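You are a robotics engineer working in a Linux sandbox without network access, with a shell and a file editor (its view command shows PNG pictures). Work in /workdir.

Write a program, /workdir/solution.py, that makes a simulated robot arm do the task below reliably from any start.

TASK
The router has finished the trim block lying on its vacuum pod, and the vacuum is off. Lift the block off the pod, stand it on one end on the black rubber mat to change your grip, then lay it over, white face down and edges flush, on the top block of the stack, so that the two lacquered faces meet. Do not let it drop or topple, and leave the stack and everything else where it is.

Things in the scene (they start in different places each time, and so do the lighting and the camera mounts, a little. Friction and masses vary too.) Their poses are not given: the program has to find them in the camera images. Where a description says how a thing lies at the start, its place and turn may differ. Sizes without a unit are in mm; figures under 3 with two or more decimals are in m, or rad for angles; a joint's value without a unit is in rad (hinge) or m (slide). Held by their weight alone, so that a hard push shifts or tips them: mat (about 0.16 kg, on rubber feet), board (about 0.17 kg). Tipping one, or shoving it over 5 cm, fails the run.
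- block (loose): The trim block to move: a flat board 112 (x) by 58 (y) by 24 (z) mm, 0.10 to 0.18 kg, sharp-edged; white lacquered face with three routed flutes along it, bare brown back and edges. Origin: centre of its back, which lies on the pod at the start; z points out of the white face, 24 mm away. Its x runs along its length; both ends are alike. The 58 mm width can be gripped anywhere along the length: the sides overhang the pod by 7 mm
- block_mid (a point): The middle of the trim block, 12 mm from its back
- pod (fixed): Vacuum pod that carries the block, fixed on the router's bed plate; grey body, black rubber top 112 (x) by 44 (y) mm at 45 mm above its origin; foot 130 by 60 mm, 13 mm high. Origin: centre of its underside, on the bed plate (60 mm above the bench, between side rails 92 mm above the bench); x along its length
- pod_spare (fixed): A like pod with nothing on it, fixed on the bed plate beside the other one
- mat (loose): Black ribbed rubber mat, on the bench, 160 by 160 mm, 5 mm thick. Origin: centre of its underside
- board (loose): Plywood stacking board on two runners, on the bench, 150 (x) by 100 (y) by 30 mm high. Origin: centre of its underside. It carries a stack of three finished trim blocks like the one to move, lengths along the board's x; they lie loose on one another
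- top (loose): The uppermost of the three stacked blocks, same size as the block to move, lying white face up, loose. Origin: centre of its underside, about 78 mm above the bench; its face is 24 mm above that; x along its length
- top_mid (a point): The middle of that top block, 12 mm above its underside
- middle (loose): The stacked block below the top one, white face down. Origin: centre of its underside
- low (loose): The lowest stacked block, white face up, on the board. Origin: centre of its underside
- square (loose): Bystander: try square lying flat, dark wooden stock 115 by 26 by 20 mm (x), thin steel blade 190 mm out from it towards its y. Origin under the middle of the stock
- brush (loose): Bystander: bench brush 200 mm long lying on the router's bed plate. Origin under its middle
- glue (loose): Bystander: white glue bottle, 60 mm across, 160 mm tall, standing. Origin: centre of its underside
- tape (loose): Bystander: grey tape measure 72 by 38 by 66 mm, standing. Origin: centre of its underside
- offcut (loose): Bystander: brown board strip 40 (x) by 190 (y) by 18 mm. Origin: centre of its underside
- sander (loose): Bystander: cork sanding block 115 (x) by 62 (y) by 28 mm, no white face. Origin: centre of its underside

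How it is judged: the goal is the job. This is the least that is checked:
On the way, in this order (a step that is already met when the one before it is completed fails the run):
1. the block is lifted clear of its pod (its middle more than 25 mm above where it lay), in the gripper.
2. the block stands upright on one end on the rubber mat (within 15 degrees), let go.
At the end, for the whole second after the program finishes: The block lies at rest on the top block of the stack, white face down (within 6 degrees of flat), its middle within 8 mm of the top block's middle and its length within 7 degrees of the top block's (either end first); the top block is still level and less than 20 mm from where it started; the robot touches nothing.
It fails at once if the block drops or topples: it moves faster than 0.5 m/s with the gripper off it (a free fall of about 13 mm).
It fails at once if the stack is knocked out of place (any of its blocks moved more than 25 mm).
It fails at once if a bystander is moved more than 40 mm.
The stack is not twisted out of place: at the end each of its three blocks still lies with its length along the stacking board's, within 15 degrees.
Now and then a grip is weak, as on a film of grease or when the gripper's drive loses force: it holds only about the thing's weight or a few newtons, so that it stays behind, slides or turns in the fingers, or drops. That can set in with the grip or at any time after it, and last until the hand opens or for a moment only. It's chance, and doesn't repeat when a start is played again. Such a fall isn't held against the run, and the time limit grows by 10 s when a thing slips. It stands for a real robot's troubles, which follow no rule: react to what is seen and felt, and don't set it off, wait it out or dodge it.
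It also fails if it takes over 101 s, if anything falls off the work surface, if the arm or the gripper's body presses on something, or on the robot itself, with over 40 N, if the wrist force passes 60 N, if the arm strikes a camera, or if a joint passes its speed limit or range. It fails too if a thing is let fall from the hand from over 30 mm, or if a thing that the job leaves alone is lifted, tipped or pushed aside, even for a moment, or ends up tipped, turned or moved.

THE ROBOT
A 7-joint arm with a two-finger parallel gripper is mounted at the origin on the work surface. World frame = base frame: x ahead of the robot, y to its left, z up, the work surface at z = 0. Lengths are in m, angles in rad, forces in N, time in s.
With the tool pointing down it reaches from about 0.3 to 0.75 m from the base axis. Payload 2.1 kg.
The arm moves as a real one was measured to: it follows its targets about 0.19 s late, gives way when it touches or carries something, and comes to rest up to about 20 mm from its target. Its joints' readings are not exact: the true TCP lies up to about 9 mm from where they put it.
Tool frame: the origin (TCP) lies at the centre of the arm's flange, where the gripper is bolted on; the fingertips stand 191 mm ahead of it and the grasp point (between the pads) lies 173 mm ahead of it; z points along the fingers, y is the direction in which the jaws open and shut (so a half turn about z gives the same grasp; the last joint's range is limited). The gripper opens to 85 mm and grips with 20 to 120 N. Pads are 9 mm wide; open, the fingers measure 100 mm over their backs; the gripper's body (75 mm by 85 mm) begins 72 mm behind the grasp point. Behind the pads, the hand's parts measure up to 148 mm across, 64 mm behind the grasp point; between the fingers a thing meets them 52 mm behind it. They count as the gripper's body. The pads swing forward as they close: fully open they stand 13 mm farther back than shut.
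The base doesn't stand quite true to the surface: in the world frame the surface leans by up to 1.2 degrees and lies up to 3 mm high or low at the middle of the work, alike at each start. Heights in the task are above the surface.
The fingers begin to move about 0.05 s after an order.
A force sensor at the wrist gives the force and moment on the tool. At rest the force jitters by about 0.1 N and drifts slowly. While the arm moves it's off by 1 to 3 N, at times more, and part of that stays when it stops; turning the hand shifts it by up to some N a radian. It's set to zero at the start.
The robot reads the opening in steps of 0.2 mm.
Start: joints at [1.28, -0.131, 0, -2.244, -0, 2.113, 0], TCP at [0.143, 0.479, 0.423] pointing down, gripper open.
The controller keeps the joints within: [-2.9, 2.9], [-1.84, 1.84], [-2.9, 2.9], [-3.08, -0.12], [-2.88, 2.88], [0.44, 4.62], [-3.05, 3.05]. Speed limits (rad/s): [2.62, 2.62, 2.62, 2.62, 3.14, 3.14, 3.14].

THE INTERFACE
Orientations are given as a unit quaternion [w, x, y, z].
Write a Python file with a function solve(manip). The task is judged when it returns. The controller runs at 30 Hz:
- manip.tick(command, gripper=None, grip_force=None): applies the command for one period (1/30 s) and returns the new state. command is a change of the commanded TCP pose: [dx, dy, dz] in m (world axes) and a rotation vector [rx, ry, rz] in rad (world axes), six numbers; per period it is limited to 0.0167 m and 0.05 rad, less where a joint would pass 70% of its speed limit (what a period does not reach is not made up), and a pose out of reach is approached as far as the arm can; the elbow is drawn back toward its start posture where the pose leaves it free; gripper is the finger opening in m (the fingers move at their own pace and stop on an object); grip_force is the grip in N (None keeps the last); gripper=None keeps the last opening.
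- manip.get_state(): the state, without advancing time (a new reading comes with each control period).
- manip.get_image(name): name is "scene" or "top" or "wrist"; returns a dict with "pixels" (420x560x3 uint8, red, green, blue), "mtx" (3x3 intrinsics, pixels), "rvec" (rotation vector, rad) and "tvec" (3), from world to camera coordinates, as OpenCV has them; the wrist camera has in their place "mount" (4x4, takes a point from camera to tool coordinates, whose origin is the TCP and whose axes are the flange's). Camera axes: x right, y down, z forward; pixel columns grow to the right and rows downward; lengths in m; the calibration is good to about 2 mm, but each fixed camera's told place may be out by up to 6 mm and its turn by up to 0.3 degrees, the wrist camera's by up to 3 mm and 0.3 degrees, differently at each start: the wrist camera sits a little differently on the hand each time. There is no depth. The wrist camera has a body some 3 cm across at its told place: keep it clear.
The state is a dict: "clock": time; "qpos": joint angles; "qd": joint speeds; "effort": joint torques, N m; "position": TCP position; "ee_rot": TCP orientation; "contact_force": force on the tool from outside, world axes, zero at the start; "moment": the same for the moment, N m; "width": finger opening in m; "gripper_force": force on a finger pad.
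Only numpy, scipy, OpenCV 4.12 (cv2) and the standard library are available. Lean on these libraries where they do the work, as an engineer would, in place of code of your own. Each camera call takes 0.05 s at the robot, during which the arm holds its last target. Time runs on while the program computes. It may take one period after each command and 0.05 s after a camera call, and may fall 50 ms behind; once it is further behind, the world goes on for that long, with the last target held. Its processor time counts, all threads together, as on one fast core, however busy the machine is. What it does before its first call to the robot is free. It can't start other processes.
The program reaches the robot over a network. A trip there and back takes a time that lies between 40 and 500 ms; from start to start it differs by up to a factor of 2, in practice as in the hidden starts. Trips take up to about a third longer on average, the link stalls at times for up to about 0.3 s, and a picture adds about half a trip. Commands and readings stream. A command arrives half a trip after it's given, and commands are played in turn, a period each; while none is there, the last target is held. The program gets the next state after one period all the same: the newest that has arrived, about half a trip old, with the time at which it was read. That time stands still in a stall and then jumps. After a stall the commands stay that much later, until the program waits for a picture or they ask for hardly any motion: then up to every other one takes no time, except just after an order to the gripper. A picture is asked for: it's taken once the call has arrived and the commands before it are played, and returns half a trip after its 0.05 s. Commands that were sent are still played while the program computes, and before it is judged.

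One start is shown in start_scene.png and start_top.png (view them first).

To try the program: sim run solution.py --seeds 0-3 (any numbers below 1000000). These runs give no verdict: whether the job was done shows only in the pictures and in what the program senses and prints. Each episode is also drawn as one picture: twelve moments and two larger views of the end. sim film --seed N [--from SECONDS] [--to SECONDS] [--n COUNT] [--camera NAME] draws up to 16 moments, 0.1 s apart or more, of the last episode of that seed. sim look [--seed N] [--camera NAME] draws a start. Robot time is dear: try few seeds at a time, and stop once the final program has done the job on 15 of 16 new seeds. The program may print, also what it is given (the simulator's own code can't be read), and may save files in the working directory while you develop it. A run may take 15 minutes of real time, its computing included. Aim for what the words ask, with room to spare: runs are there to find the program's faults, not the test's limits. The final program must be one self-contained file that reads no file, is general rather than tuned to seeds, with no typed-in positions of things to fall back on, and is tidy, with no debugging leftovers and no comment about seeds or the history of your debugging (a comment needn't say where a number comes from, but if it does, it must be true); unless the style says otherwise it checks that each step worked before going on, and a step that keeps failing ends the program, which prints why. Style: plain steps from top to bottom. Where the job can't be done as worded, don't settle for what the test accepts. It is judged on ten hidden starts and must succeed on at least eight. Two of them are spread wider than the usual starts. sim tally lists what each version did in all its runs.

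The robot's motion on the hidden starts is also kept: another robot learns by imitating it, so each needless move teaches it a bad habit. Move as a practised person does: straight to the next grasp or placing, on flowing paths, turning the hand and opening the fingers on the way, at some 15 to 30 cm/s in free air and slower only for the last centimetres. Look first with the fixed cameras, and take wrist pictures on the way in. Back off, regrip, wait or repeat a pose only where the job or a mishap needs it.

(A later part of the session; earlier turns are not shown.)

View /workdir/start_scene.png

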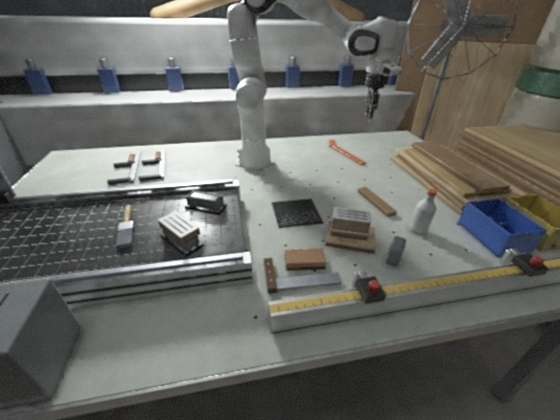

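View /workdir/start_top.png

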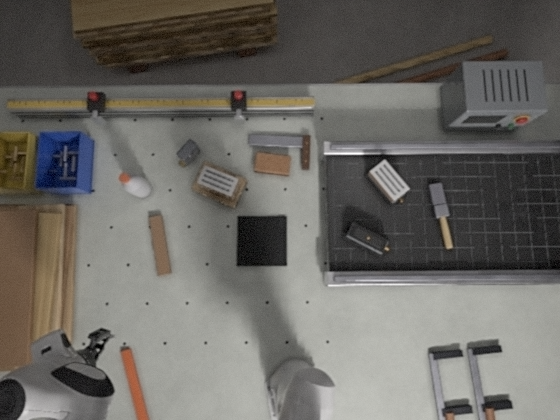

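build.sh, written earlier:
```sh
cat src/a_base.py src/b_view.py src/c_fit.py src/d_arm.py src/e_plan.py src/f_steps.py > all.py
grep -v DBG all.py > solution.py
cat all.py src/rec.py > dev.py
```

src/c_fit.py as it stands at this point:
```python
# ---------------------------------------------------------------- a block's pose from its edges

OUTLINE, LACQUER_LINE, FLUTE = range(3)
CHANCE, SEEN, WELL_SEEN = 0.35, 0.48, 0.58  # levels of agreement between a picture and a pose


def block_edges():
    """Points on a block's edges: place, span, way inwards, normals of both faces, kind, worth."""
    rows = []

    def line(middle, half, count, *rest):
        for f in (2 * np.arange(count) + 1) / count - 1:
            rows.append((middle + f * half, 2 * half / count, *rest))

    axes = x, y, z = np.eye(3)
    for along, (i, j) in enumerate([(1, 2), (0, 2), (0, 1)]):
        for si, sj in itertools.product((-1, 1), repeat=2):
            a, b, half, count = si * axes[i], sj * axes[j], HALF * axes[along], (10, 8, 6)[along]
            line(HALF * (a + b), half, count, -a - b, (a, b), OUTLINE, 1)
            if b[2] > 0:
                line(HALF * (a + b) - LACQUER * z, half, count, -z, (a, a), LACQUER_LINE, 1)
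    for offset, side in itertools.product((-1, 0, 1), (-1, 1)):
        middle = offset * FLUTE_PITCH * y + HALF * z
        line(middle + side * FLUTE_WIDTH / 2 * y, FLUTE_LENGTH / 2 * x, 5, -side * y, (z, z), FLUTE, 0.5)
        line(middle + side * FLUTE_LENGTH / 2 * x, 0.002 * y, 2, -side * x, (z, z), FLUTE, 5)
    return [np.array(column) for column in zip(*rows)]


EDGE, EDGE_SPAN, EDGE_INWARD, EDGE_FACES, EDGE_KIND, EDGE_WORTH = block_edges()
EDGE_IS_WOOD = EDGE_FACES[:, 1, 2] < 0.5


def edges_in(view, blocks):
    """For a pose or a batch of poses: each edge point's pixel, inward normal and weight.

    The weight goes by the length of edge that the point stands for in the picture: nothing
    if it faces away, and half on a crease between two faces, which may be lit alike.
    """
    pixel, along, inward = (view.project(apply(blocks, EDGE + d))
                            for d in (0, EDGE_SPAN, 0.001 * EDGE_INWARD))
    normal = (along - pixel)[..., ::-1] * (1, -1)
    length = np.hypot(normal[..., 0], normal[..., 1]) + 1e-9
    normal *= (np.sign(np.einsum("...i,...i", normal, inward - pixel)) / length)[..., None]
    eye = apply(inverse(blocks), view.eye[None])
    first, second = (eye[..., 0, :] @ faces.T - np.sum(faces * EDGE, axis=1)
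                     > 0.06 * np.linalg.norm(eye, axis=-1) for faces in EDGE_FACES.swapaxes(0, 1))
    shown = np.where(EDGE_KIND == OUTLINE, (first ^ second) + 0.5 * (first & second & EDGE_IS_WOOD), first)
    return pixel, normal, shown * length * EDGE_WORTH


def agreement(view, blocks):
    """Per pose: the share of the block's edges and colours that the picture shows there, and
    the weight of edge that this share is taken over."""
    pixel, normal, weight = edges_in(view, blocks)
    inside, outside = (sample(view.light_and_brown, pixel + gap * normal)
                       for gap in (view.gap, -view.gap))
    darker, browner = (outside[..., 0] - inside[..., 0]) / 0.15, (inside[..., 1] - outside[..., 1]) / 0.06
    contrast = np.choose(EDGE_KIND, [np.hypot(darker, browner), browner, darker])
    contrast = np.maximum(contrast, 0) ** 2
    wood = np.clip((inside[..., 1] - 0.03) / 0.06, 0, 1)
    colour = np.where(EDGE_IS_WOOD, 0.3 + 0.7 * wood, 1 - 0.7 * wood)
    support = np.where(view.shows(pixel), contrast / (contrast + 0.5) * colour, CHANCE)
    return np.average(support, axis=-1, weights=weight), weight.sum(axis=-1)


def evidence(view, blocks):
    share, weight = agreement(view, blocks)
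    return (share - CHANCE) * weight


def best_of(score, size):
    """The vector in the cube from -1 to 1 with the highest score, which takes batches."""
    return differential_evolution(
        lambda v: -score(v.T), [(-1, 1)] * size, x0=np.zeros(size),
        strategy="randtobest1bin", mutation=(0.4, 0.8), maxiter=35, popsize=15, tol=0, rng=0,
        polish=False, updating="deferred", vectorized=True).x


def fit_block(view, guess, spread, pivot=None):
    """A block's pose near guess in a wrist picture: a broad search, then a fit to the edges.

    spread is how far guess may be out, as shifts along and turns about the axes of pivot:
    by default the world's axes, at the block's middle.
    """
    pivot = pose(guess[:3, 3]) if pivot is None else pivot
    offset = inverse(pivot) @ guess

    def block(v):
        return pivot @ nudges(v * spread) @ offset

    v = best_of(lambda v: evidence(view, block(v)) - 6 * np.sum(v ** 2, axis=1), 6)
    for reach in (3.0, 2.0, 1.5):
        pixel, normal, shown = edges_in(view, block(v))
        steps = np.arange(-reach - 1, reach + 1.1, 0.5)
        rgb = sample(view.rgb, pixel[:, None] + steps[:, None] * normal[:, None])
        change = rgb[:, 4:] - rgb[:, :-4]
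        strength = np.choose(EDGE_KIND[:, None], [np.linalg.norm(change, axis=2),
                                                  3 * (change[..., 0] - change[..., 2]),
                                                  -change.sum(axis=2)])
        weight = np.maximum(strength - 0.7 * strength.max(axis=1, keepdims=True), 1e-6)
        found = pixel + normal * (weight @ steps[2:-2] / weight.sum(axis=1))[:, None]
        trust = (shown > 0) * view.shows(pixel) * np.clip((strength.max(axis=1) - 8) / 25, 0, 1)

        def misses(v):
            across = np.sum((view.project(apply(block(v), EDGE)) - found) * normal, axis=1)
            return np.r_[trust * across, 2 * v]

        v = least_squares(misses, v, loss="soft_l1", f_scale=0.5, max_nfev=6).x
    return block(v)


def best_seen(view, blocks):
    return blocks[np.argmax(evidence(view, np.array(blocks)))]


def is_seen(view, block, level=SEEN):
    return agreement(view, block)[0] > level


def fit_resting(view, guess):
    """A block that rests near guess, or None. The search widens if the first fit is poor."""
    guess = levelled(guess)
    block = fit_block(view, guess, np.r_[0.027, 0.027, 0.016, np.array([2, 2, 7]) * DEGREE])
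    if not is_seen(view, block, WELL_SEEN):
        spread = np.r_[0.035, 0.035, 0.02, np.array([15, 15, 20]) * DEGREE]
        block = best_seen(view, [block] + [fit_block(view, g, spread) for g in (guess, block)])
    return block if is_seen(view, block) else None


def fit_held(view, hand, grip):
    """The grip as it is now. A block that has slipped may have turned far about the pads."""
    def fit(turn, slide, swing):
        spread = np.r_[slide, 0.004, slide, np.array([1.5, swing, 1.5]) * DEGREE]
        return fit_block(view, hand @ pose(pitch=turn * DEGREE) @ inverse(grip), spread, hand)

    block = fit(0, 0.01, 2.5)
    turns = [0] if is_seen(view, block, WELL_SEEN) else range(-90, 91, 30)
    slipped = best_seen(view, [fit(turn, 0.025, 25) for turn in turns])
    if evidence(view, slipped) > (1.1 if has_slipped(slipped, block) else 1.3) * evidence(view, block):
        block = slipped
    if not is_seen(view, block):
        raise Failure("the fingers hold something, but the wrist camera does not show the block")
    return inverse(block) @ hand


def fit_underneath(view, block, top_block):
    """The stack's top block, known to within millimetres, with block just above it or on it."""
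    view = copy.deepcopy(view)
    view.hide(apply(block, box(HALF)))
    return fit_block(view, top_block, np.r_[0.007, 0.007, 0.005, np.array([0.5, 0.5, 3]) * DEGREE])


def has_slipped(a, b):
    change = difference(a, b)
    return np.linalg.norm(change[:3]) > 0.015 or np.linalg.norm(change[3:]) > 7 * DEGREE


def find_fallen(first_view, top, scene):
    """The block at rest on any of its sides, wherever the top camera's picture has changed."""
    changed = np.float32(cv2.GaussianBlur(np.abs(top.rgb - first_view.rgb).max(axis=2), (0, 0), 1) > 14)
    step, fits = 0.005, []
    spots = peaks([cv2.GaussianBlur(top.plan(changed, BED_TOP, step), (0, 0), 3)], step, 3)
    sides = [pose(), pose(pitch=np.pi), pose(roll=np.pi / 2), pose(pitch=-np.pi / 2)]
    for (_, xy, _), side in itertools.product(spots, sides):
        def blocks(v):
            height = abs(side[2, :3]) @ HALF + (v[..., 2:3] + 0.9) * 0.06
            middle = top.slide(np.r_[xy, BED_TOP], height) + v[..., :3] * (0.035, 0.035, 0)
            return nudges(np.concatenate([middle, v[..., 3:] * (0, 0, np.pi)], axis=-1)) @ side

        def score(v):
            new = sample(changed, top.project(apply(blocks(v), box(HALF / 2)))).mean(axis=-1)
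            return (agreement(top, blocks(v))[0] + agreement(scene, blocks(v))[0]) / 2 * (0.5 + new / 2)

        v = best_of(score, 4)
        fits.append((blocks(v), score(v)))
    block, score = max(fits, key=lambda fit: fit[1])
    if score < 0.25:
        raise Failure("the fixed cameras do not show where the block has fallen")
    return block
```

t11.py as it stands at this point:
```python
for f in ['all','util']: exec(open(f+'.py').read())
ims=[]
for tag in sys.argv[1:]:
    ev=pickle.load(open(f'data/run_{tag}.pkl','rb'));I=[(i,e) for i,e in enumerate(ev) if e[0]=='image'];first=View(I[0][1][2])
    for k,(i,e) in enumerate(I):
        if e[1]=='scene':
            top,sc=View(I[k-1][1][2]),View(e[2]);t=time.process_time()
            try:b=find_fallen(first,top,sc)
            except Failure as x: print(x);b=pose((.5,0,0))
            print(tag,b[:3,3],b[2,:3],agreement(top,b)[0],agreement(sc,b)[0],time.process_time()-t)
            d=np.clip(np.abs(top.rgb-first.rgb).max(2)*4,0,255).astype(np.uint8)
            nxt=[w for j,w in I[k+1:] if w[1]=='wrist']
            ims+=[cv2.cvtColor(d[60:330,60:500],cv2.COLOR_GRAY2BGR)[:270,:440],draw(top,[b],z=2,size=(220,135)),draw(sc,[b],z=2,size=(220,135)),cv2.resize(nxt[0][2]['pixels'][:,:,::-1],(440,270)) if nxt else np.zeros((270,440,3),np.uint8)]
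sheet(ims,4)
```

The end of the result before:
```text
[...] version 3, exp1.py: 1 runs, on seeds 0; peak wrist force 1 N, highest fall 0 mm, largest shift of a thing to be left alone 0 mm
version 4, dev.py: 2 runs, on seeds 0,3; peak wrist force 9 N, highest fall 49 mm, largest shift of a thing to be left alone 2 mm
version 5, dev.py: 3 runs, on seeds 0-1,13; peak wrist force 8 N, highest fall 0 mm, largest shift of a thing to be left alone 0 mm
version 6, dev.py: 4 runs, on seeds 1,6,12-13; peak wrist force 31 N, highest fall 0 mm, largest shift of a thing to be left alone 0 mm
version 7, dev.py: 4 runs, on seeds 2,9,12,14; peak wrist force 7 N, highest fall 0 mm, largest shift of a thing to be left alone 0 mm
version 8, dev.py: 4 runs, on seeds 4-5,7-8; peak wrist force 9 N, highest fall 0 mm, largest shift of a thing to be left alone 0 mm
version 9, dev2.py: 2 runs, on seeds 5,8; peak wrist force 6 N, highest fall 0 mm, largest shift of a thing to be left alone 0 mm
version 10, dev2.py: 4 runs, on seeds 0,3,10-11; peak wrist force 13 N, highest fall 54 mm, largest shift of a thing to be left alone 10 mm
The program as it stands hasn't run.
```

```bash
cd /workdir && sed -n 520,905p solution.py
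```

```bash
cd /workdir && cat src/rec.py; grep -n DBG all.py; python3 t11.py e0 e3 e10 e11
```

```text
    It speeds up, cruises as fast as the joints allow, and takes the last 15 mm no faster
    than end_speed.
    """
    degree = min(2, len(ways) - 1)
    knots = np.r_[[0] * degree, np.linspace(0, 1, len(ways) - degree + 1), [1] * degree]
    path = BSpline(knots, np.array(ways), degree)(np.linspace(0, 1, 301))
    steps = np.diff(path, axis=0)
    lengths = np.hypot(np.linalg.norm(steps[:, :3], axis=1),
                       np.linalg.norm(steps[:, 3:], axis=1) * SPEED / TURN_RATE) + 1e-9
    for i in range(0, len(steps), 10):
        tool, jacobian = kinematics(joints)
        motion = difference(hand_pose(path[i + 10]) @ TOOL_IN_HAND, tool)
        turn = joint_step(joints, jacobian, motion, ELBOW_RATE * lengths[i:i + 10].sum() / speed)
        joints = joints + turn
        if i:
            lengths[i:i + 10] = np.maximum(lengths[i:i + 10], max(abs(turn) / JOINT_RATE) * speed / 10)
    gone = np.cumsum(lengths) - lengths / 2
    left = lengths.sum() - gone
    squared = np.min([np.full_like(gone, speed ** 2), 2 * ACCELERATION * np.minimum(gone, left),
                      end_speed ** 2 + 2 * ACCELERATION * np.maximum(left - 0.015, 0)], axis=0)
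    times = np.r_[0, np.cumsum(lengths / np.sqrt(squared))]
    ticks = np.arange(-1, times[-1] / PERIOD + 2) * PERIOD
    timed = np.transpose([np.interp(ticks, times, column) for column in path.T])
    return np.vstack([gaussian_filter1d(timed, 1.5, axis=0, mode="nearest")[:-1], path[-1]])


class Arm:
    """Moves the hand along waypoints, allowing for the arm's friction, sag and late readings."""

    def __init__(self, manip):
        self.manip, self.state = manip, manip.get_state()
        self.sent = self.hand() @ TOOL_IN_HAND
        self.start = self.way = waypoint(self.hand())
        self.held_width = None
        self.trips = []
        self.past = []  # the hand poses meant lately, each with the trim it had
        self.error, self.trim, self.sliding = np.zeros(6), np.zeros(6), np.zeros(7)

    def hand(self):
        tool = pose(self.state["position"])
        tool[:3, :3] = Rotation.from_quat(self.state["ee_rot"], scalar_first=True).as_matrix()
        return tool @ HAND_IN_TOOL

    def look(self, camera):
        """Take a picture. The time it takes also tells how long a network trip is."""
        before = self.state["clock"]
        image = self.manip.get_image(camera)
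        self.state = self.manip.get_state()
        self.trips.append((self.state["clock"] - before - 0.05) / (1.5 if self.trips else 1.0))
        self.past = self.past[-1:]
        self.check()
        if camera != "wrist":
            return View(image)
        view = View(image, self.hand() @ TOOL_IN_HAND)
        for side in (-1, 1):
            view.hide(apply(self.hand(), KNUCKLE * (1, side, 1)))
        return view

    def delay(self):
        """Periods from a command until its effect is read back."""
        return round((np.clip(np.median(self.trips), 0.04, 0.65) + ARM_LAG) / PERIOD)

    def friction_lead(self, meant):
        """How far the command must lead for the joints to overcome friction the way they must go."""
        joints = self.state["qpos"]
        _, jacobian = kinematics(joints)
        motion = difference(moved(meant, self.error * PERIOD) @ TOOL_IN_HAND,
                            hand_pose(self.way) @ TOOL_IN_HAND)
        turn = joint_step(joints, jacobian, motion, ELBOW_RATE * PERIOD)
        self.sliding = np.clip(self.sliding + np.clip(turn / 0.003, -0.4, 0.4), -1, 1)
        stiffness = np.diag(JOINT_STIFFNESS) + (jacobian.T * TOOL_STIFFNESS) @ jacobian
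        return jacobian @ np.linalg.solve(stiffness, JOINT_FRICTION * self.sliding)

    def learn_trim(self):
        """Compare the hand with the pose meant one delay ago; this counts most at low speed."""
        earlier, (meant, trim), later = (self.past[min(i, len(self.past) - 1)] for i in (0, 3, 6))
        speed = np.linalg.norm(difference(later[0], earlier[0]) * LEVER) / (6 * PERIOD)
        weight, error = 1 / (1 + (speed / 0.04) ** 2), difference(meant, self.hand())
        self.error = weight * error
        self.trim = np.clip(self.trim + 2.2 * PERIOD * weight * (trim + error - self.trim),
                            -0.04 / np.sqrt(LEVER), 0.04 / np.sqrt(LEVER))

    def tick(self, way, opening=None, learn=True):
        """Command one period. learn is off while the hand or its load rests on something."""
        meant, clock = hand_pose(way), self.state["clock"]
        target = moved(moved(meant, self.trim) @ TOOL_IN_HAND, self.friction_lead(meant))
        command = difference(target, self.sent)
        command /= max(1, np.linalg.norm(command[:3]) / 0.016, np.linalg.norm(command[3:]) / 0.048)
        self.way, self.sent, self.error = way, moved(self.sent, command), np.zeros(6)
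        self.state = self.manip.tick(command, opening, GRIP_FORCE)
        self.past = self.past[-self.delay() - 3:] + [(meant, self.trim)]
        if learn and self.state["clock"] > clock:
            self.learn_trim()
        self.check()

    def check(self):
        if np.linalg.norm(self.state["contact_force"]) > 35:
            raise Failure("the hand has run into something")
        if self.held_width and self.state["width"] < self.held_width - 0.012:
            self.held_width = None
            raise Mishap("the block has slipped out of the fingers")

    def wait(self, seconds, **options):
        for _ in range(round(seconds / PERIOD)):
            self.tick(self.way, **options)

    def trajectory(self, ways, speed, end_speed):
        return trajectory(self.state["qpos"], [self.way, *ways], speed, end_speed)

    def move(self, ways, speed=SPEED, end_speed=SPEED, **options):
        for way in self.trajectory(ways, speed, end_speed):
            self.tick(way, **options)

    def move_and_look(self, ways, **options):
        self.move(ways, **options)
        self.wait(0.33, learn=False)
        return self.look("wrist")


# ---------------------------------------------------------------- choosing grips and turns

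SIGHTING_DISTANCE = 0.06  # the open hand looks at the block from this far back along the fingers
SIGHTING = pose((0, 0, -SIGHTING_DISTANCE))


def grip_at(angle, roll=0.0, depth=0.007):
    """A grip near the block's end, angle from the white face's normal towards that end.

    The grasp point lies depth short of the block's middle plane, so that the fingertips do not
    stand out beyond the far side. A roll of a quarter turn grips the thickness, not the width.
    """
    return pose(roll=roll) @ pose((0.020, 0, np.copysign(depth, np.cos(angle))), pitch=angle) @ DOWN


FACE_GRIP, BACK_GRIP = grip_at(45 * DEGREE, depth=0.004), grip_at(135 * DEGREE, depth=0.008)
GRIPS_TO_STAND = [FACE_GRIP, BACK_GRIP] + [grip_at(45 * DEGREE, roll, 0.015)
                                           for roll in (np.pi / 2, -np.pi / 2)]
GRIPS_TO_LAY = [BACK_GRIP, grip_at(170 * DEGREE, depth=0.009)]


def can_pose(hand):
    """Whether the jaws lie about level and the hand comes from above."""
    return abs(hand[2, 1]) < np.sin(35 * DEGREE) and -hand[2, 2] > np.cos(65 * DEGREE)


def effort(arm, cell, routes):
    """For each route, a list of hand poses: joint travel, plus penalties for strain and nearness."""
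    hands, index = np.unique(np.concatenate(routes), axis=0, return_inverse=True)
    bearings = np.arctan2(hands[:, 1, 3], hands[:, 0, 3])
    joints = np.array([[bearing, 0.3, 0, -2.0, 0, 2.3, bearing - waypoint(hand)[3]]
                       for bearing, hand in zip(bearings, hands)])
    for _ in range(25):
        tools, jacobians = kinematics(joints)
        miss = difference(hands @ TOOL_IN_HAND, tools)
        joints = joints + np.clip(joint_step(joints, jacobians, miss, 0.1), -0.25, 0.25)
    penalty = (10 * np.abs(joints - np.clip(joints, *EASY_RANGE)).sum(axis=1)
               + 100 * np.linalg.norm(miss * LEVER, axis=1)
               + 150 * np.maximum(0.01 - cell.clearance(apply(hands, HAND_POINTS)), 0))
    index = index.reshape(len(routes), -1)
    travel = np.diff(np.insert(joints[index], 0, arm.state["qpos"], axis=1), axis=1)
    return np.linalg.norm(travel, axis=2).sum(axis=1) + penalty[index].sum(axis=1)


def holds(block, grips):
    """The (block, grip) pairs, by either end, that the hand can take."""
    pairs = [(end, grip) for end in (block, block @ END_FOR_END) for grip in grips if can_pose(end @ grip)]
    if not pairs:
        raise Failure("the block lies so that the hand cannot grip it")
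    return pairs


def lay_poses(cell):
    return [cell.stack @ FACE_TO_FACE, cell.stack @ FACE_TO_FACE @ END_FOR_END]


def plan_standing(arm, cell, pairs):
    """The (block, grip, pose on the mat) that make the whole of the remaining job easiest."""
    stands = [pose(cell.mat + (0, 0, LENGTH / 2), yaw * DEGREE, -np.pi / 2) for yaw in range(0, 360, 10)]
    options = list(itertools.product(pairs, stands, lay_poses(cell)))
    routes = [[block @ grip @ SIGHTING, block @ grip, stand @ grip, stand @ BACK_GRIP @ SIGHTING,
               stand @ BACK_GRIP, lay @ BACK_GRIP, lay @ BACK_GRIP @ SIGHTING]
              for (block, grip), stand, lay in options]
    (block, grip), stand, _ = options[np.argmin(effort(arm, cell, routes))]
    return block, grip, stand


def plan_laying(arm, cell, pairs):
    """The easiest (block, grip, pose on the stack)."""
    options = list(itertools.product(pairs, lay_poses(cell)))
    routes = [[block @ grip @ SIGHTING, block @ grip, lay @ grip, lay @ grip @ SIGHTING]
              for (block, grip), lay in options]
    (block, grip), lay = options[np.argmin(effort(arm, cell, routes))]
    return block, grip, lay


# ---------------------------------------------------------------- the steps

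MAT_HOVER = 0.03
STACK_HOVER = 0.07  # shows the top block's face, and clears it even if the block hangs down
STACK_CLOSE = 0.014
ATTEMPTS = 5


def sight(arm, cell, block, grip):
    """Bring the open hand to just short of a grip and measure where the block is."""
    goal = backed_off(waypoint(block @ grip), SIGHTING_DISTANCE)
    distance = np.linalg.norm(goal[:2] - arm.way[:2])
    if np.linalg.norm(block[:3, 3] - arm.way[:3]) < LENGTH / 2:  # the fingers are still around it
        clear = backed_off(arm.way, SIGHTING_DISTANCE)
        ways = [clear, lifted((clear + goal) / 2, 0.5 * np.linalg.norm(goal[:2] - clear[:2]))]
    elif distance > 0.15:
        ways = [at_least(goal, cell.highest(arm.way, goal) + 0.12)]
    else:
        ways = []
    block = fit_resting(arm.move_and_look([*ways, goal], opening=OPEN), block)
    if block is None or not can_pose(block @ grip):
        raise Mishap("the block is not where it was expected")
    return block


def take(arm, block, grip):
    """Slide the fingers around the block and close them."""
    goal, free = waypoint(block @ grip), arm.state["contact_force"]
    width = 2 * abs(grip[:3, 1]) @ HALF
    for way in arm.trajectory([backed_off(goal, 0.035), goal], 0.1, 0.045):
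        arm.tick(way)
        if np.linalg.norm(arm.state["contact_force"] - free) > 7:
            raise Mishap("the fingers met something on the way in", block)
    for opening in np.arange(OPEN, width - 0.008, -0.07 * PERIOD):
        arm.tick(goal, opening)
    for _ in range(arm.delay() + 20):
        arm.tick(goal, 0.0, learn=False)
        if abs(arm.state["width"] - width) < 0.005 and arm.state["gripper_force"] > 20:
            arm.held_width = width
            return
    let_go(arm)
    raise Mishap("the fingers did not get a firm hold", block)


def carry(arm, cell, grip, goal):
    """Carry the block in an arc to the pose goal; return the wrist view and the grip seen there."""
    goal, start = waypoint(goal @ grip), arm.hand()
    height = cell.highest(arm.way, goal) + 0.115
    overhead = np.linalg.norm(goal[:2] - arm.way[:2]) < 0.06 and arm.way[2] > goal[2] - 0.02
    ways = [] if overhead else [at_least(arm.way, height), at_least(goal, height)]
    try:
        view = arm.move_and_look([*ways, goal])
    except Mishap:
        if np.linalg.norm(difference(arm.hand(), start)[:3]) < 0.07:
            raise Mishap("the block has stayed behind", start @ inverse(grip))
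        raise
    return view, fit_held(view, arm.hand(), grip)


def set_down(arm, grip, goal, doubt):
    """Lower the block until it rests, within doubt of the height of the pose goal, and let go.

    Returns the block's pose. A firm grip shows the touch as a push with the hand standing
    still; a weak one slides, and only the lasting push shows it.
    """
    goal, creep = waypoint(goal @ grip), (0.01 + 0.7 * doubt) * PERIOD
    above = lifted(goal, doubt)
    ways = list(arm.trajectory([lifted(above, (arm.way[2] - above[2]) / 2), above], 0.06, 0.03))
    ways += [lifted(above, -depth) for depth in np.arange(creep, 2 * doubt + 0.008, creep)]
    ways += ways[-1:] * (arm.delay() + 10)
    heights, forces = [], []
    for way in ways:
        arm.tick(way)
        heights.append(arm.hand()[2, 3])
        forces.append(arm.state["contact_force"][2])
        if len(forces) > 15 and heights[-1] < above[2] + 0.005:
            push = np.array(forces[-9:]) - np.median(forces[:-9])
            if push[-3:].mean() > 2 and heights[-5] - heights[-1] < 2 * creep or push.min() > 1.2:
                break
    else:
        raise Failure("the block does not meet its support")
    hand = arm.hand()
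    arm.move([at_least(arm.way, hand[2, 3] - 0.002)], learn=False)
    let_go(arm)
    return hand @ inverse(grip)


def let_go(arm):
    arm.held_width = None
    for _ in range(arm.delay() + 20):
        arm.tick(arm.way, OPEN, learn=False)
        if arm.state["width"] > WIDTH + 0.006:
            return
    raise Failure("the fingers do not open")


def stand_on_mat(arm, cell, grip, stand):
    """Stand the held block on the mat; return where it then stands."""
    for _ in range(3):
        before = grip
        _, grip = carry(arm, cell, grip, pose((0, 0, MAT_HOVER)) @ stand)
        if not has_slipped(grip, before):
            return levelled(set_down(arm, grip, stand, 0.011))
        if not can_pose(stand @ grip):
            break
        print("The block has moved in the fingers; standing it up as it is now held.")
    raise Failure("the block does not stay upright in the fingers")


def require_same_grip(arm, cell, grip, before):
    """A block that has moved in the fingers goes back on the mat, to be gripped afresh."""
    if has_slipped(grip, before):
        _, _, stand = plan_standing(arm, cell, [(arm.hand() @ inverse(grip), grip)])
        raise Mishap("the block moved in the fingers", stand_on_mat(arm, cell, grip, stand))


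def lay_on_stack(arm, cell, grip, lay):
    """Lay the held block on the stack's top block; return where it then lies."""
    view, seen = carry(arm, cell, grip, pose((0, 0, STACK_HOVER)) @ lay)
    require_same_grip(arm, cell, seen, grip)
    view.hide(apply(arm.hand() @ inverse(seen), box(HALF + 0.002)))
    cell.stack = fit_resting(view, lay @ inverse(FACE_TO_FACE))
    if cell.stack is None:
        raise Failure("the wrist camera does not show the stack's top block")

    close = lifted(waypoint(cell.stack @ FACE_TO_FACE @ seen), STACK_CLOSE)
    view = arm.move_and_look([lifted(close, 0.025), close], speed=0.15, end_speed=0.06)
    grip = fit_held(view, arm.hand(), seen)
    require_same_grip(arm, cell, grip, seen)
    cell.stack = fit_underneath(view, arm.hand() @ inverse(grip), cell.stack)
    return set_down(arm, grip, cell.stack @ FACE_TO_FACE, 0.004)


def check_flush(arm, cell, block):
    """Draw the hand back and compare the block with the one under it."""
    view = arm.move_and_look([backed_off(arm.way, SIGHTING_DISTANCE)])
    block = fit_resting(view, block)
    if block is None:
        raise Mishap("the block is not on the stack")
    cell.stack = fit_underneath(view, block, cell.stack)
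    off = difference(block, cell.stack @ FACE_TO_FACE)
    shift, turn = np.linalg.norm(off[:2]), np.linalg.norm(off[3:])
    if shift > 0.0055 or turn > 4.5 * DEGREE:
        raise Mishap("the block does not lie flush on the stack", block)
    print(f"The block lies on the stack, {1000 * shift:.1f} mm and {turn / DEGREE:.1f} degrees from flush.")


def search(arm, cell):
    """Take the arm back to where it was for the first picture, and find the block anew."""
    height = cell.highest(arm.way, arm.start) + 0.1
    arm.move([at_least(lifted(arm.way, 0.03), height), at_least(arm.start, height), arm.start], opening=OPEN)
    return find_fallen(cell.first_view, arm.look("top"), arm.look("scene"))


def do_job(arm):
    cell = Cell(arm.look("top"))
    block, has_stood = cell.block, False
    for _ in range(ATTEMPTS):
        try:
            if block is None:
                block = search(arm, cell)
            upright, face_down = abs(block[2, 0]) > 0.9, block[2, 2] < -0.8
            on_mat = np.linalg.norm(block[:2, 3] - cell.mat[:2]) < MAT_SIDE / 2 - WIDTH / 2
            if not (upright and on_mat or has_stood and (upright or face_down)):
                block, grip, stand = plan_standing(arm, cell, holds(block, GRIPS_TO_STAND))
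                block = sight(arm, cell, block, grip)
                take(arm, block, grip)
                block = stand_on_mat(arm, cell, grip, stand)

            block, grip, lay = plan_laying(arm, cell, holds(block, GRIPS_TO_LAY))
            block = sight(arm, cell, block, grip)
            has_stood = True
            take(arm, block, grip)
            block = lay_on_stack(arm, cell, grip, lay)
            check_flush(arm, cell, block)
            return
        except Mishap as mishap:
            print(f"At {arm.state['clock']:.1f} s: {mishap}.")
            block = mishap.block
    raise Failure(f"{ATTEMPTS} attempts have gone wrong")


def solve(manip):
    try:
        do_job(Arm(manip))
    except Failure as failure:
        print(f"Stopped: {failure}.")
```

```text


import pickle as _pk, traceback as _tb
_solve = solve
class _Rec:
    def __init__(s,m): s.m=m;s.ev=[];s.tag=None
    def get_state(s):
        x=s.m.get_state();s.ev.append(('state',x));return x
    def get_image(s,n):
        x=s.m.get_image(n);s.ev.append(('image',n,x))
        if s.tag is None: s.tag=int(abs(np.ravel(x['tvec'])[0])*1e6)
        return x
    def tick(s,c,g=None,f=None):
        x=s.m.tick(c,g,f);s.ev.append(('tick',np.array(c),g,f,x,_A[0].way.copy(),_A[0].trim.copy()));return x
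_A=[];_init=Arm.__init__
def _i(self,m): _A[:]=[self];_init(self,m)
Arm.__init__=_i
_F=[];_fb=fit_block
def fit_block(view,guess,spread,pivot=None):
    b=_fb(view,guess,spread,pivot);sc=agreement(view,b)[0];d=inverse(guess)@b
    print('  fit','held' if pivot is not None else 'rest',round(_A[0].state['clock'],1),round(sc,2),round(evidence(view,b)),(d[:3,3]*1e3).round(1),np.degrees(Rotation.from_matrix(d[:3,:3]).as_rotvec()).round(1))
    _A[0].manip.ev.append(('fit',guess,b,sc,spread,pivot));return b
def solve(manip):
    np.set_printoptions(precision=4,suppress=True,linewidth=200)
    r=_Rec(manip)
    try: _solve(r)
    except Exception: print(_tb.format_exc())
    print('TAG',r.tag)
    _pk.dump(r.ev,open(f'data/run_{r.tag}.pkl','wb'))
850:    print("DBG touch", difference(block, cell.stack @ FACE_TO_FACE))
857:    print("DBG final", off)
e0 [0.702 0.073 0.017] [-0.  0. -1.] 0.6320410575386277 0.6129606073385472 2.093902087
e3 [0.485 0.098 0.012] [0. 0. 1.] 0.6991445761872521 0.45328694379241863 2.6387519530000003
e10 [ 0.563 -0.236  0.082] [0. 1. 0.] 0.451383496907054 0.26361516910851873 2.036681506
e10 [ 0.472 -0.029  0.034] [0. 0. 1.] 0.9032618165907225 0.41587475097705423 2.0083175949999994
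e11 [0.487 0.062 0.009] [0. 0. 1.] 0.7001934838980804 0.29120260091371997 1.9383243409999995
```

View /workdir/a.png

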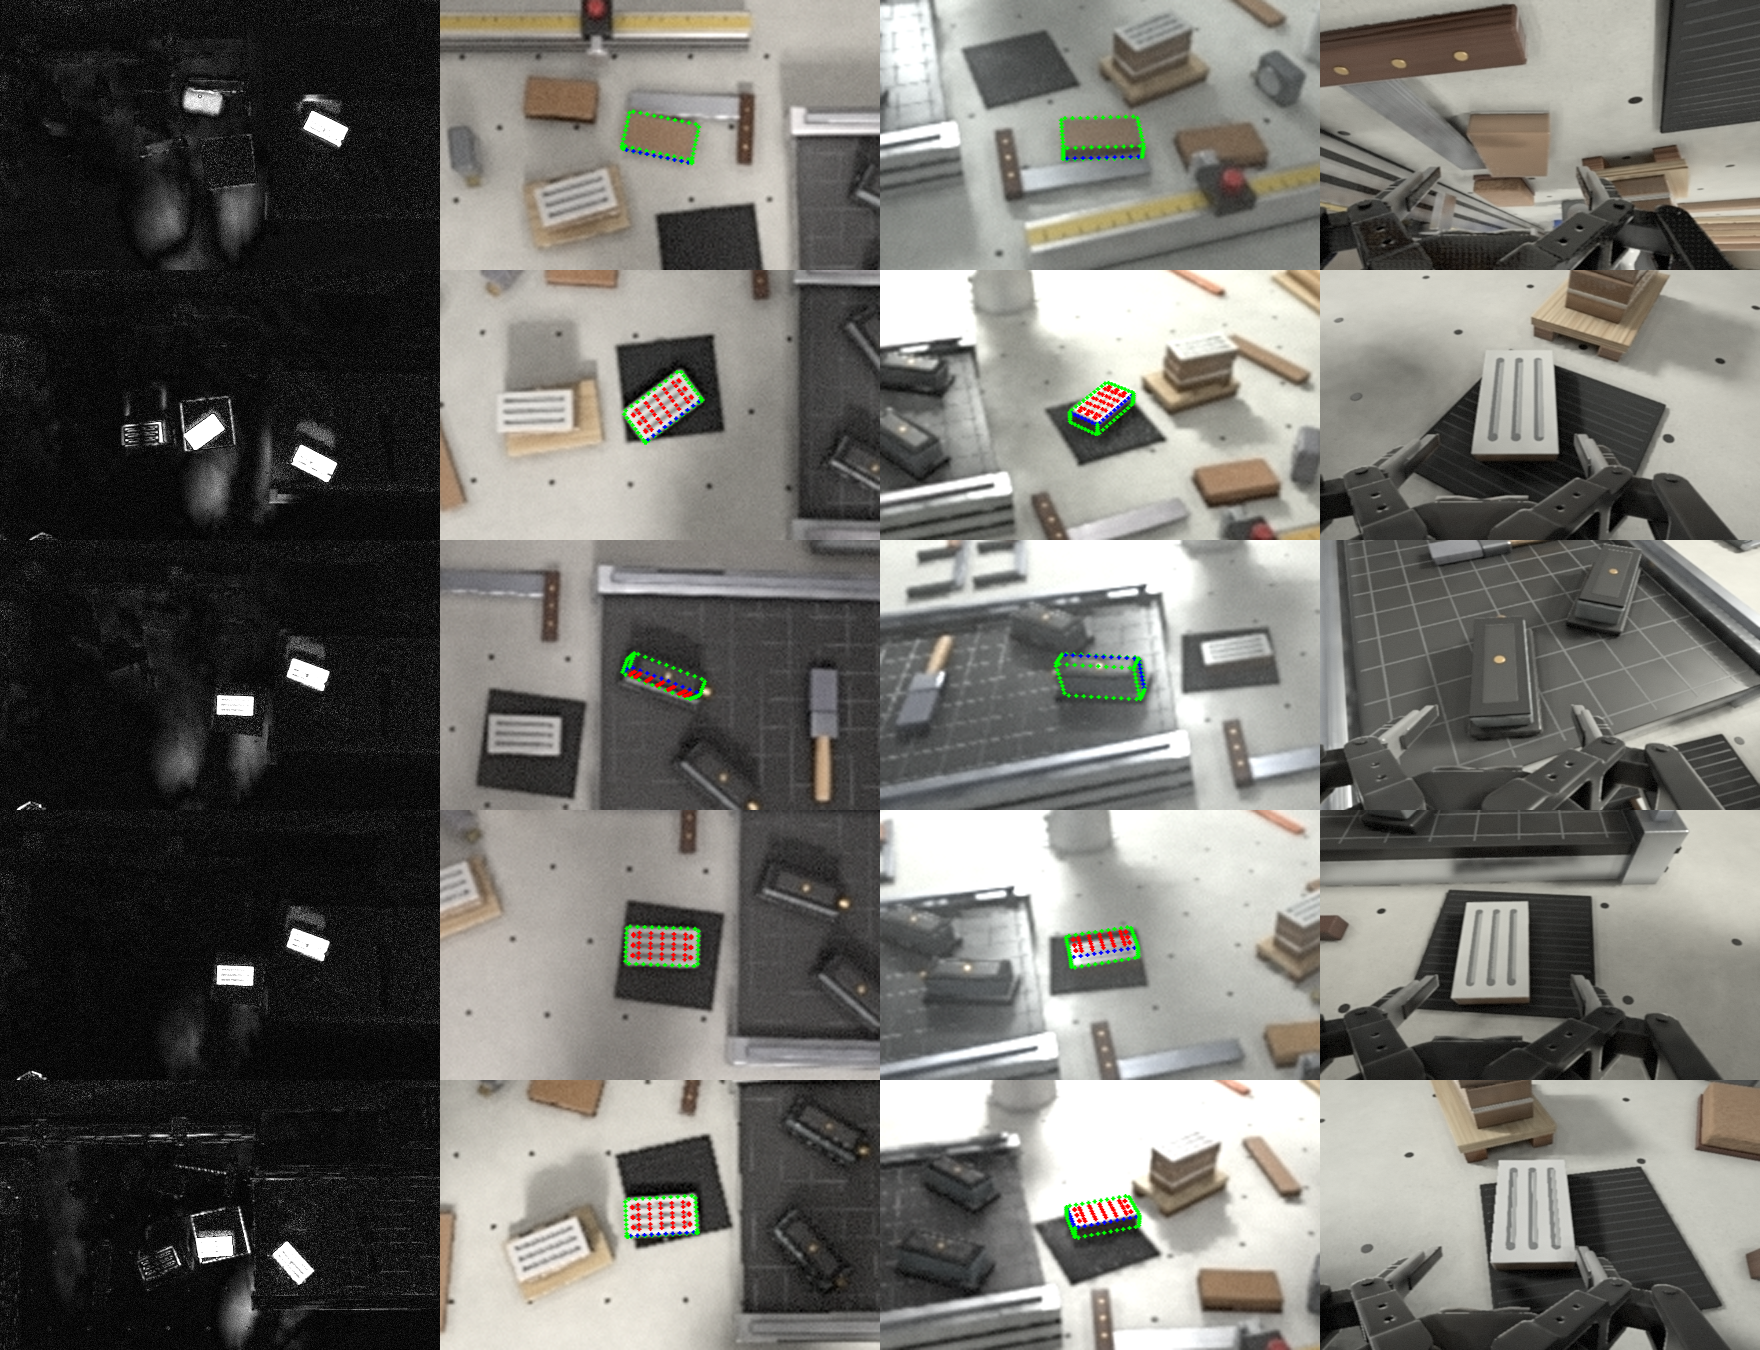

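```bash
cd /workdir && python3 - <<'E'
p='src/c_fit.py';s=open(p).read()
old=s[s.index('def find_fallen'):s.index('    sides = [pose()')]
new='''def find_fallen(first_view, top, scene):
    """The block at rest on any of its sides, wherever the top camera's picture has changed."""
    lighter, browner = cv2.split(top.light_and_brown - first_view.light_and_brown)
    lighter -= cv2.GaussianBlur(lighter, (0, 0), 4)  # leaves out the arm's soft shadows
    changed = cv2.dilate(np.float32(np.hypot(lighter / 0.1, browner / 0.08) > 1), None)
    step, fits = 0.005, []
    spots = peaks([cv2.GaussianBlur(top.plan(changed, BED_TOP, step), (0, 0), 4)], step, 3)
'''
s=s.replace(old,new).replace('if score < 0.25:\n        raise Failure("the fixed','if score < 0.38:\n        raise Failure("the fixed')
open(p,'w').write(s)
s=open('t11.py').read()
s=s.replace("d=np.clip(np.abs(top.rgb-first.rgb).max(2)*4,0,255).astype(np.uint8)","l,br=cv2.split(top.light_and_brown-first.light_and_brown);l-=cv2.GaussianBlur(l,(0,0),4);d=(255*cv2.dilate(np.float32(np.hypot(l/.1,br/.08)>1),None)).astype(np.uint8)")
open('t11.py','w').write(s)
E
sh build.sh; python3 t11.py e0 e3 e10 e11
```

View /workdir/a.png

```text
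e0 [0.702 0.073 0.017] [-0.  0. -1.] 0.631196176039321 0.6142933378230322 2.073813017
e3 [0.485 0.098 0.012] [0. 0. 1.] 0.6999733530431708 0.45224156705705115 2.225528223
e10 [ 0.472 -0.029  0.034] [0. 0. 1.] 0.9028750162680468 0.42090443567420427 1.918486668
e10 [ 0.472 -0.029  0.034] [0. 0. 1.] 0.9017444380252202 0.4169749515235286 2.2106754549999996
e11 [0.486 0.063 0.013] [0. 0. 1.] 0.6960888806790104 0.2619457583653391 1.918953729
```

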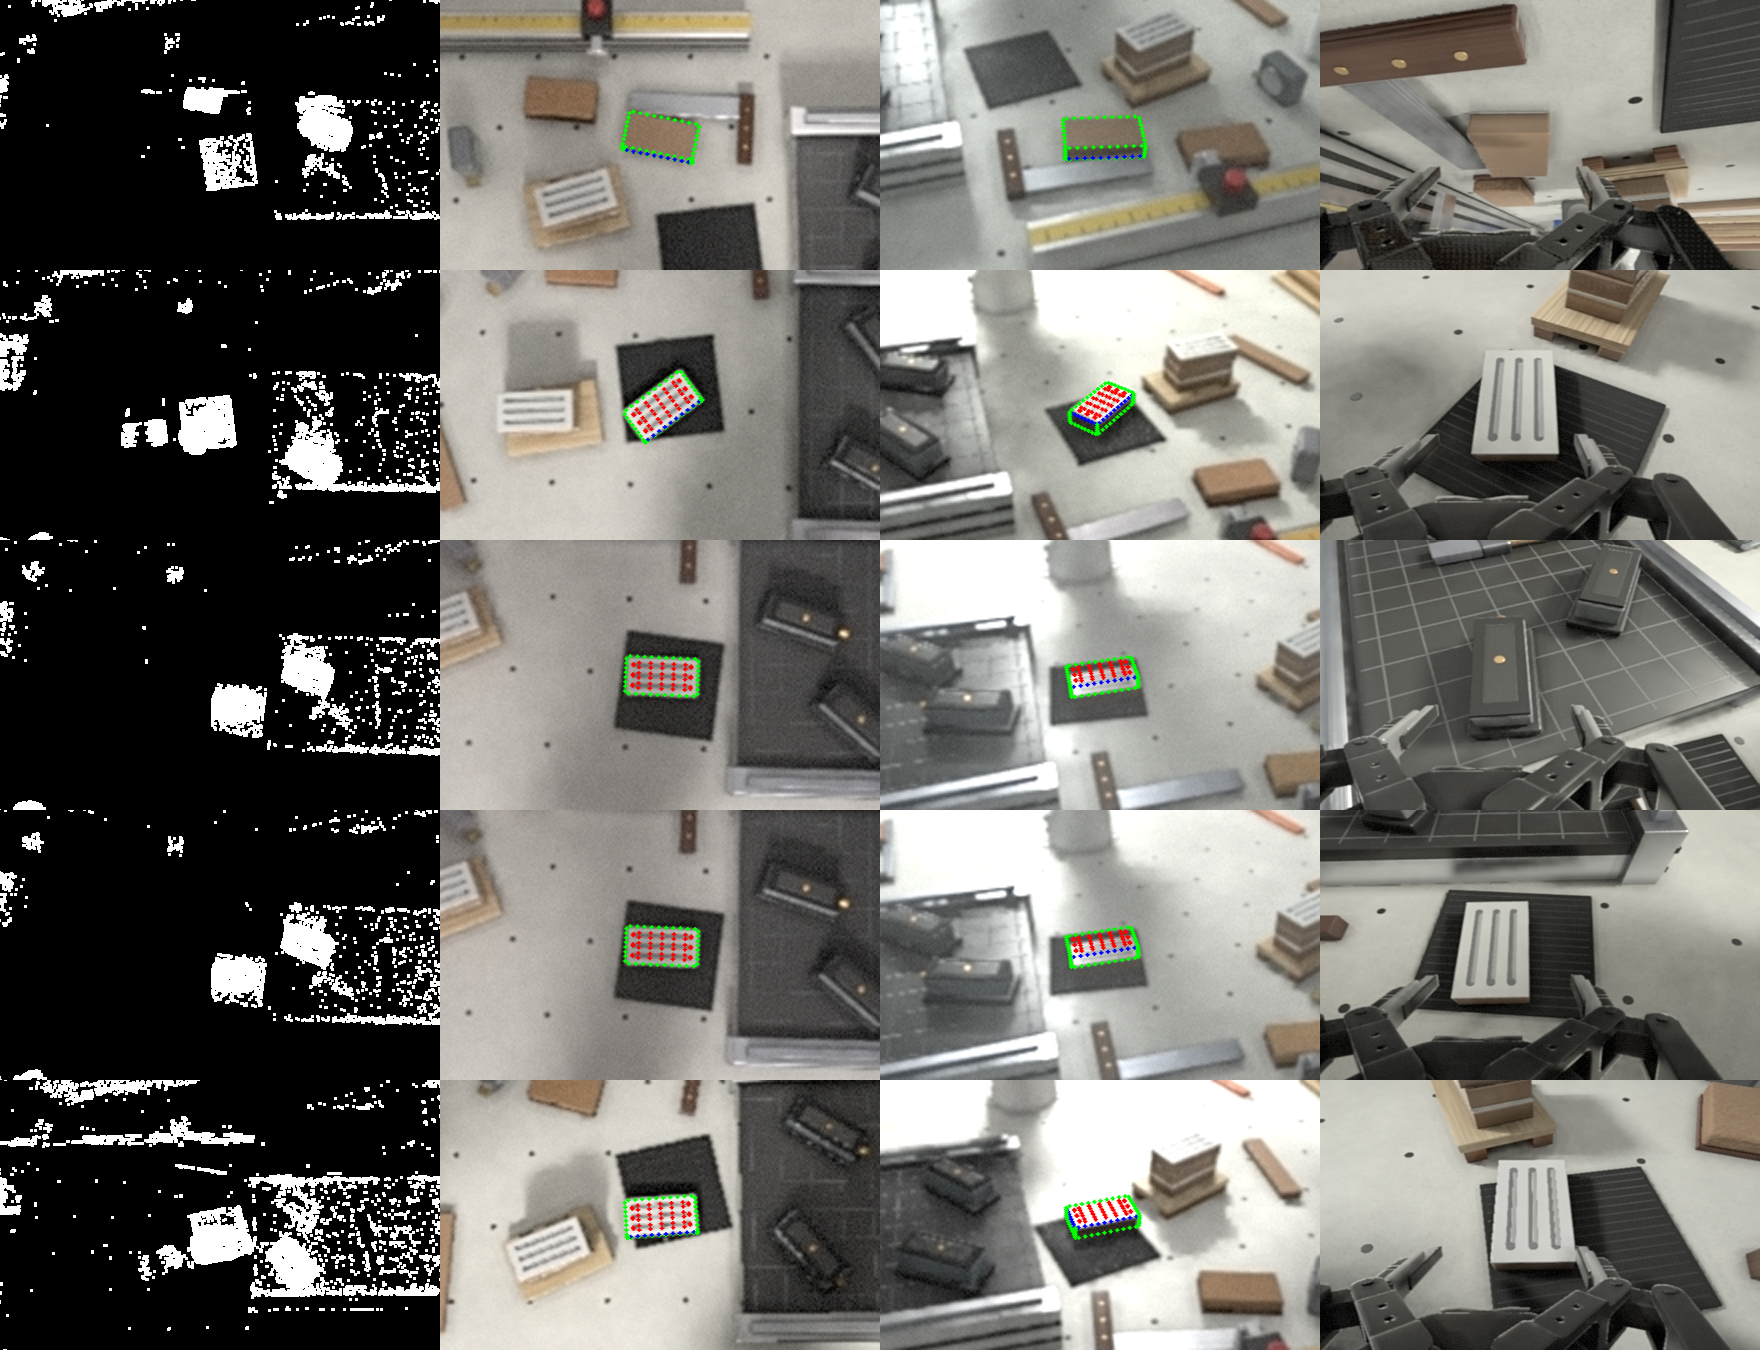

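```bash
cd /workdir && python3 - <<'E'
p='src/c_fit.py';s=open(p).read()
old=s[s.index('    lighter, browner = cv2.split(top.light_and'):s.index('    step, fits = 0.005, []')]
new='''    change = cv2.GaussianBlur(top.rgb - first_view.rgb, (0, 0), 1)
    shadows = cv2.GaussianBlur(change.mean(axis=2), (0, 0), 4)  # the arm's are soft and grey
    changed = cv2.dilate(np.float32(abs(change - shadows[..., None]).max(axis=2) > 10), None)
'''
s=s.replace(old,new)
open(p,'w').write(s)
s=open('t11.py').read()
i=s.index('l,br=cv2');j=s.index('\n',i)
s=s[:i]+"c=cv2.GaussianBlur(top.rgb-first.rgb,(0,0),1);sh=cv2.GaussianBlur(c.mean(2),(0,0),4);d=(255*cv2.dilate(np.float32(abs(c-sh[...,None]).max(2)>10),None)).astype(np.uint8)"+s[j:]
open('t11.py','w').write(s)
E
sh build.sh; python3 t11.py e0 e3 e10 e11
```

View /workdir/a.png

```text
e0 [0.703 0.073 0.018] [-0.  0. -1.] 0.6335805870885722 0.6090837158921828 1.937743774
e3 [0.485 0.098 0.012] [0. 0. 1.] 0.6983099011697778 0.45314788635716685 2.2932763780000003
e10 [ 0.471 -0.029  0.033] [0. 0. 1.] 0.8732652558432759 0.4196708445653179 2.2350565070000004
e10 [ 0.471 -0.029  0.033] [0. 0. 1.] 0.8621170630378632 0.4150915522916763 1.8963831150000008
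e11 [0.488 0.064 0.011] [0. 0. 1.] 0.6848686321522122 0.28278550491649834 1.9371686350000008
```

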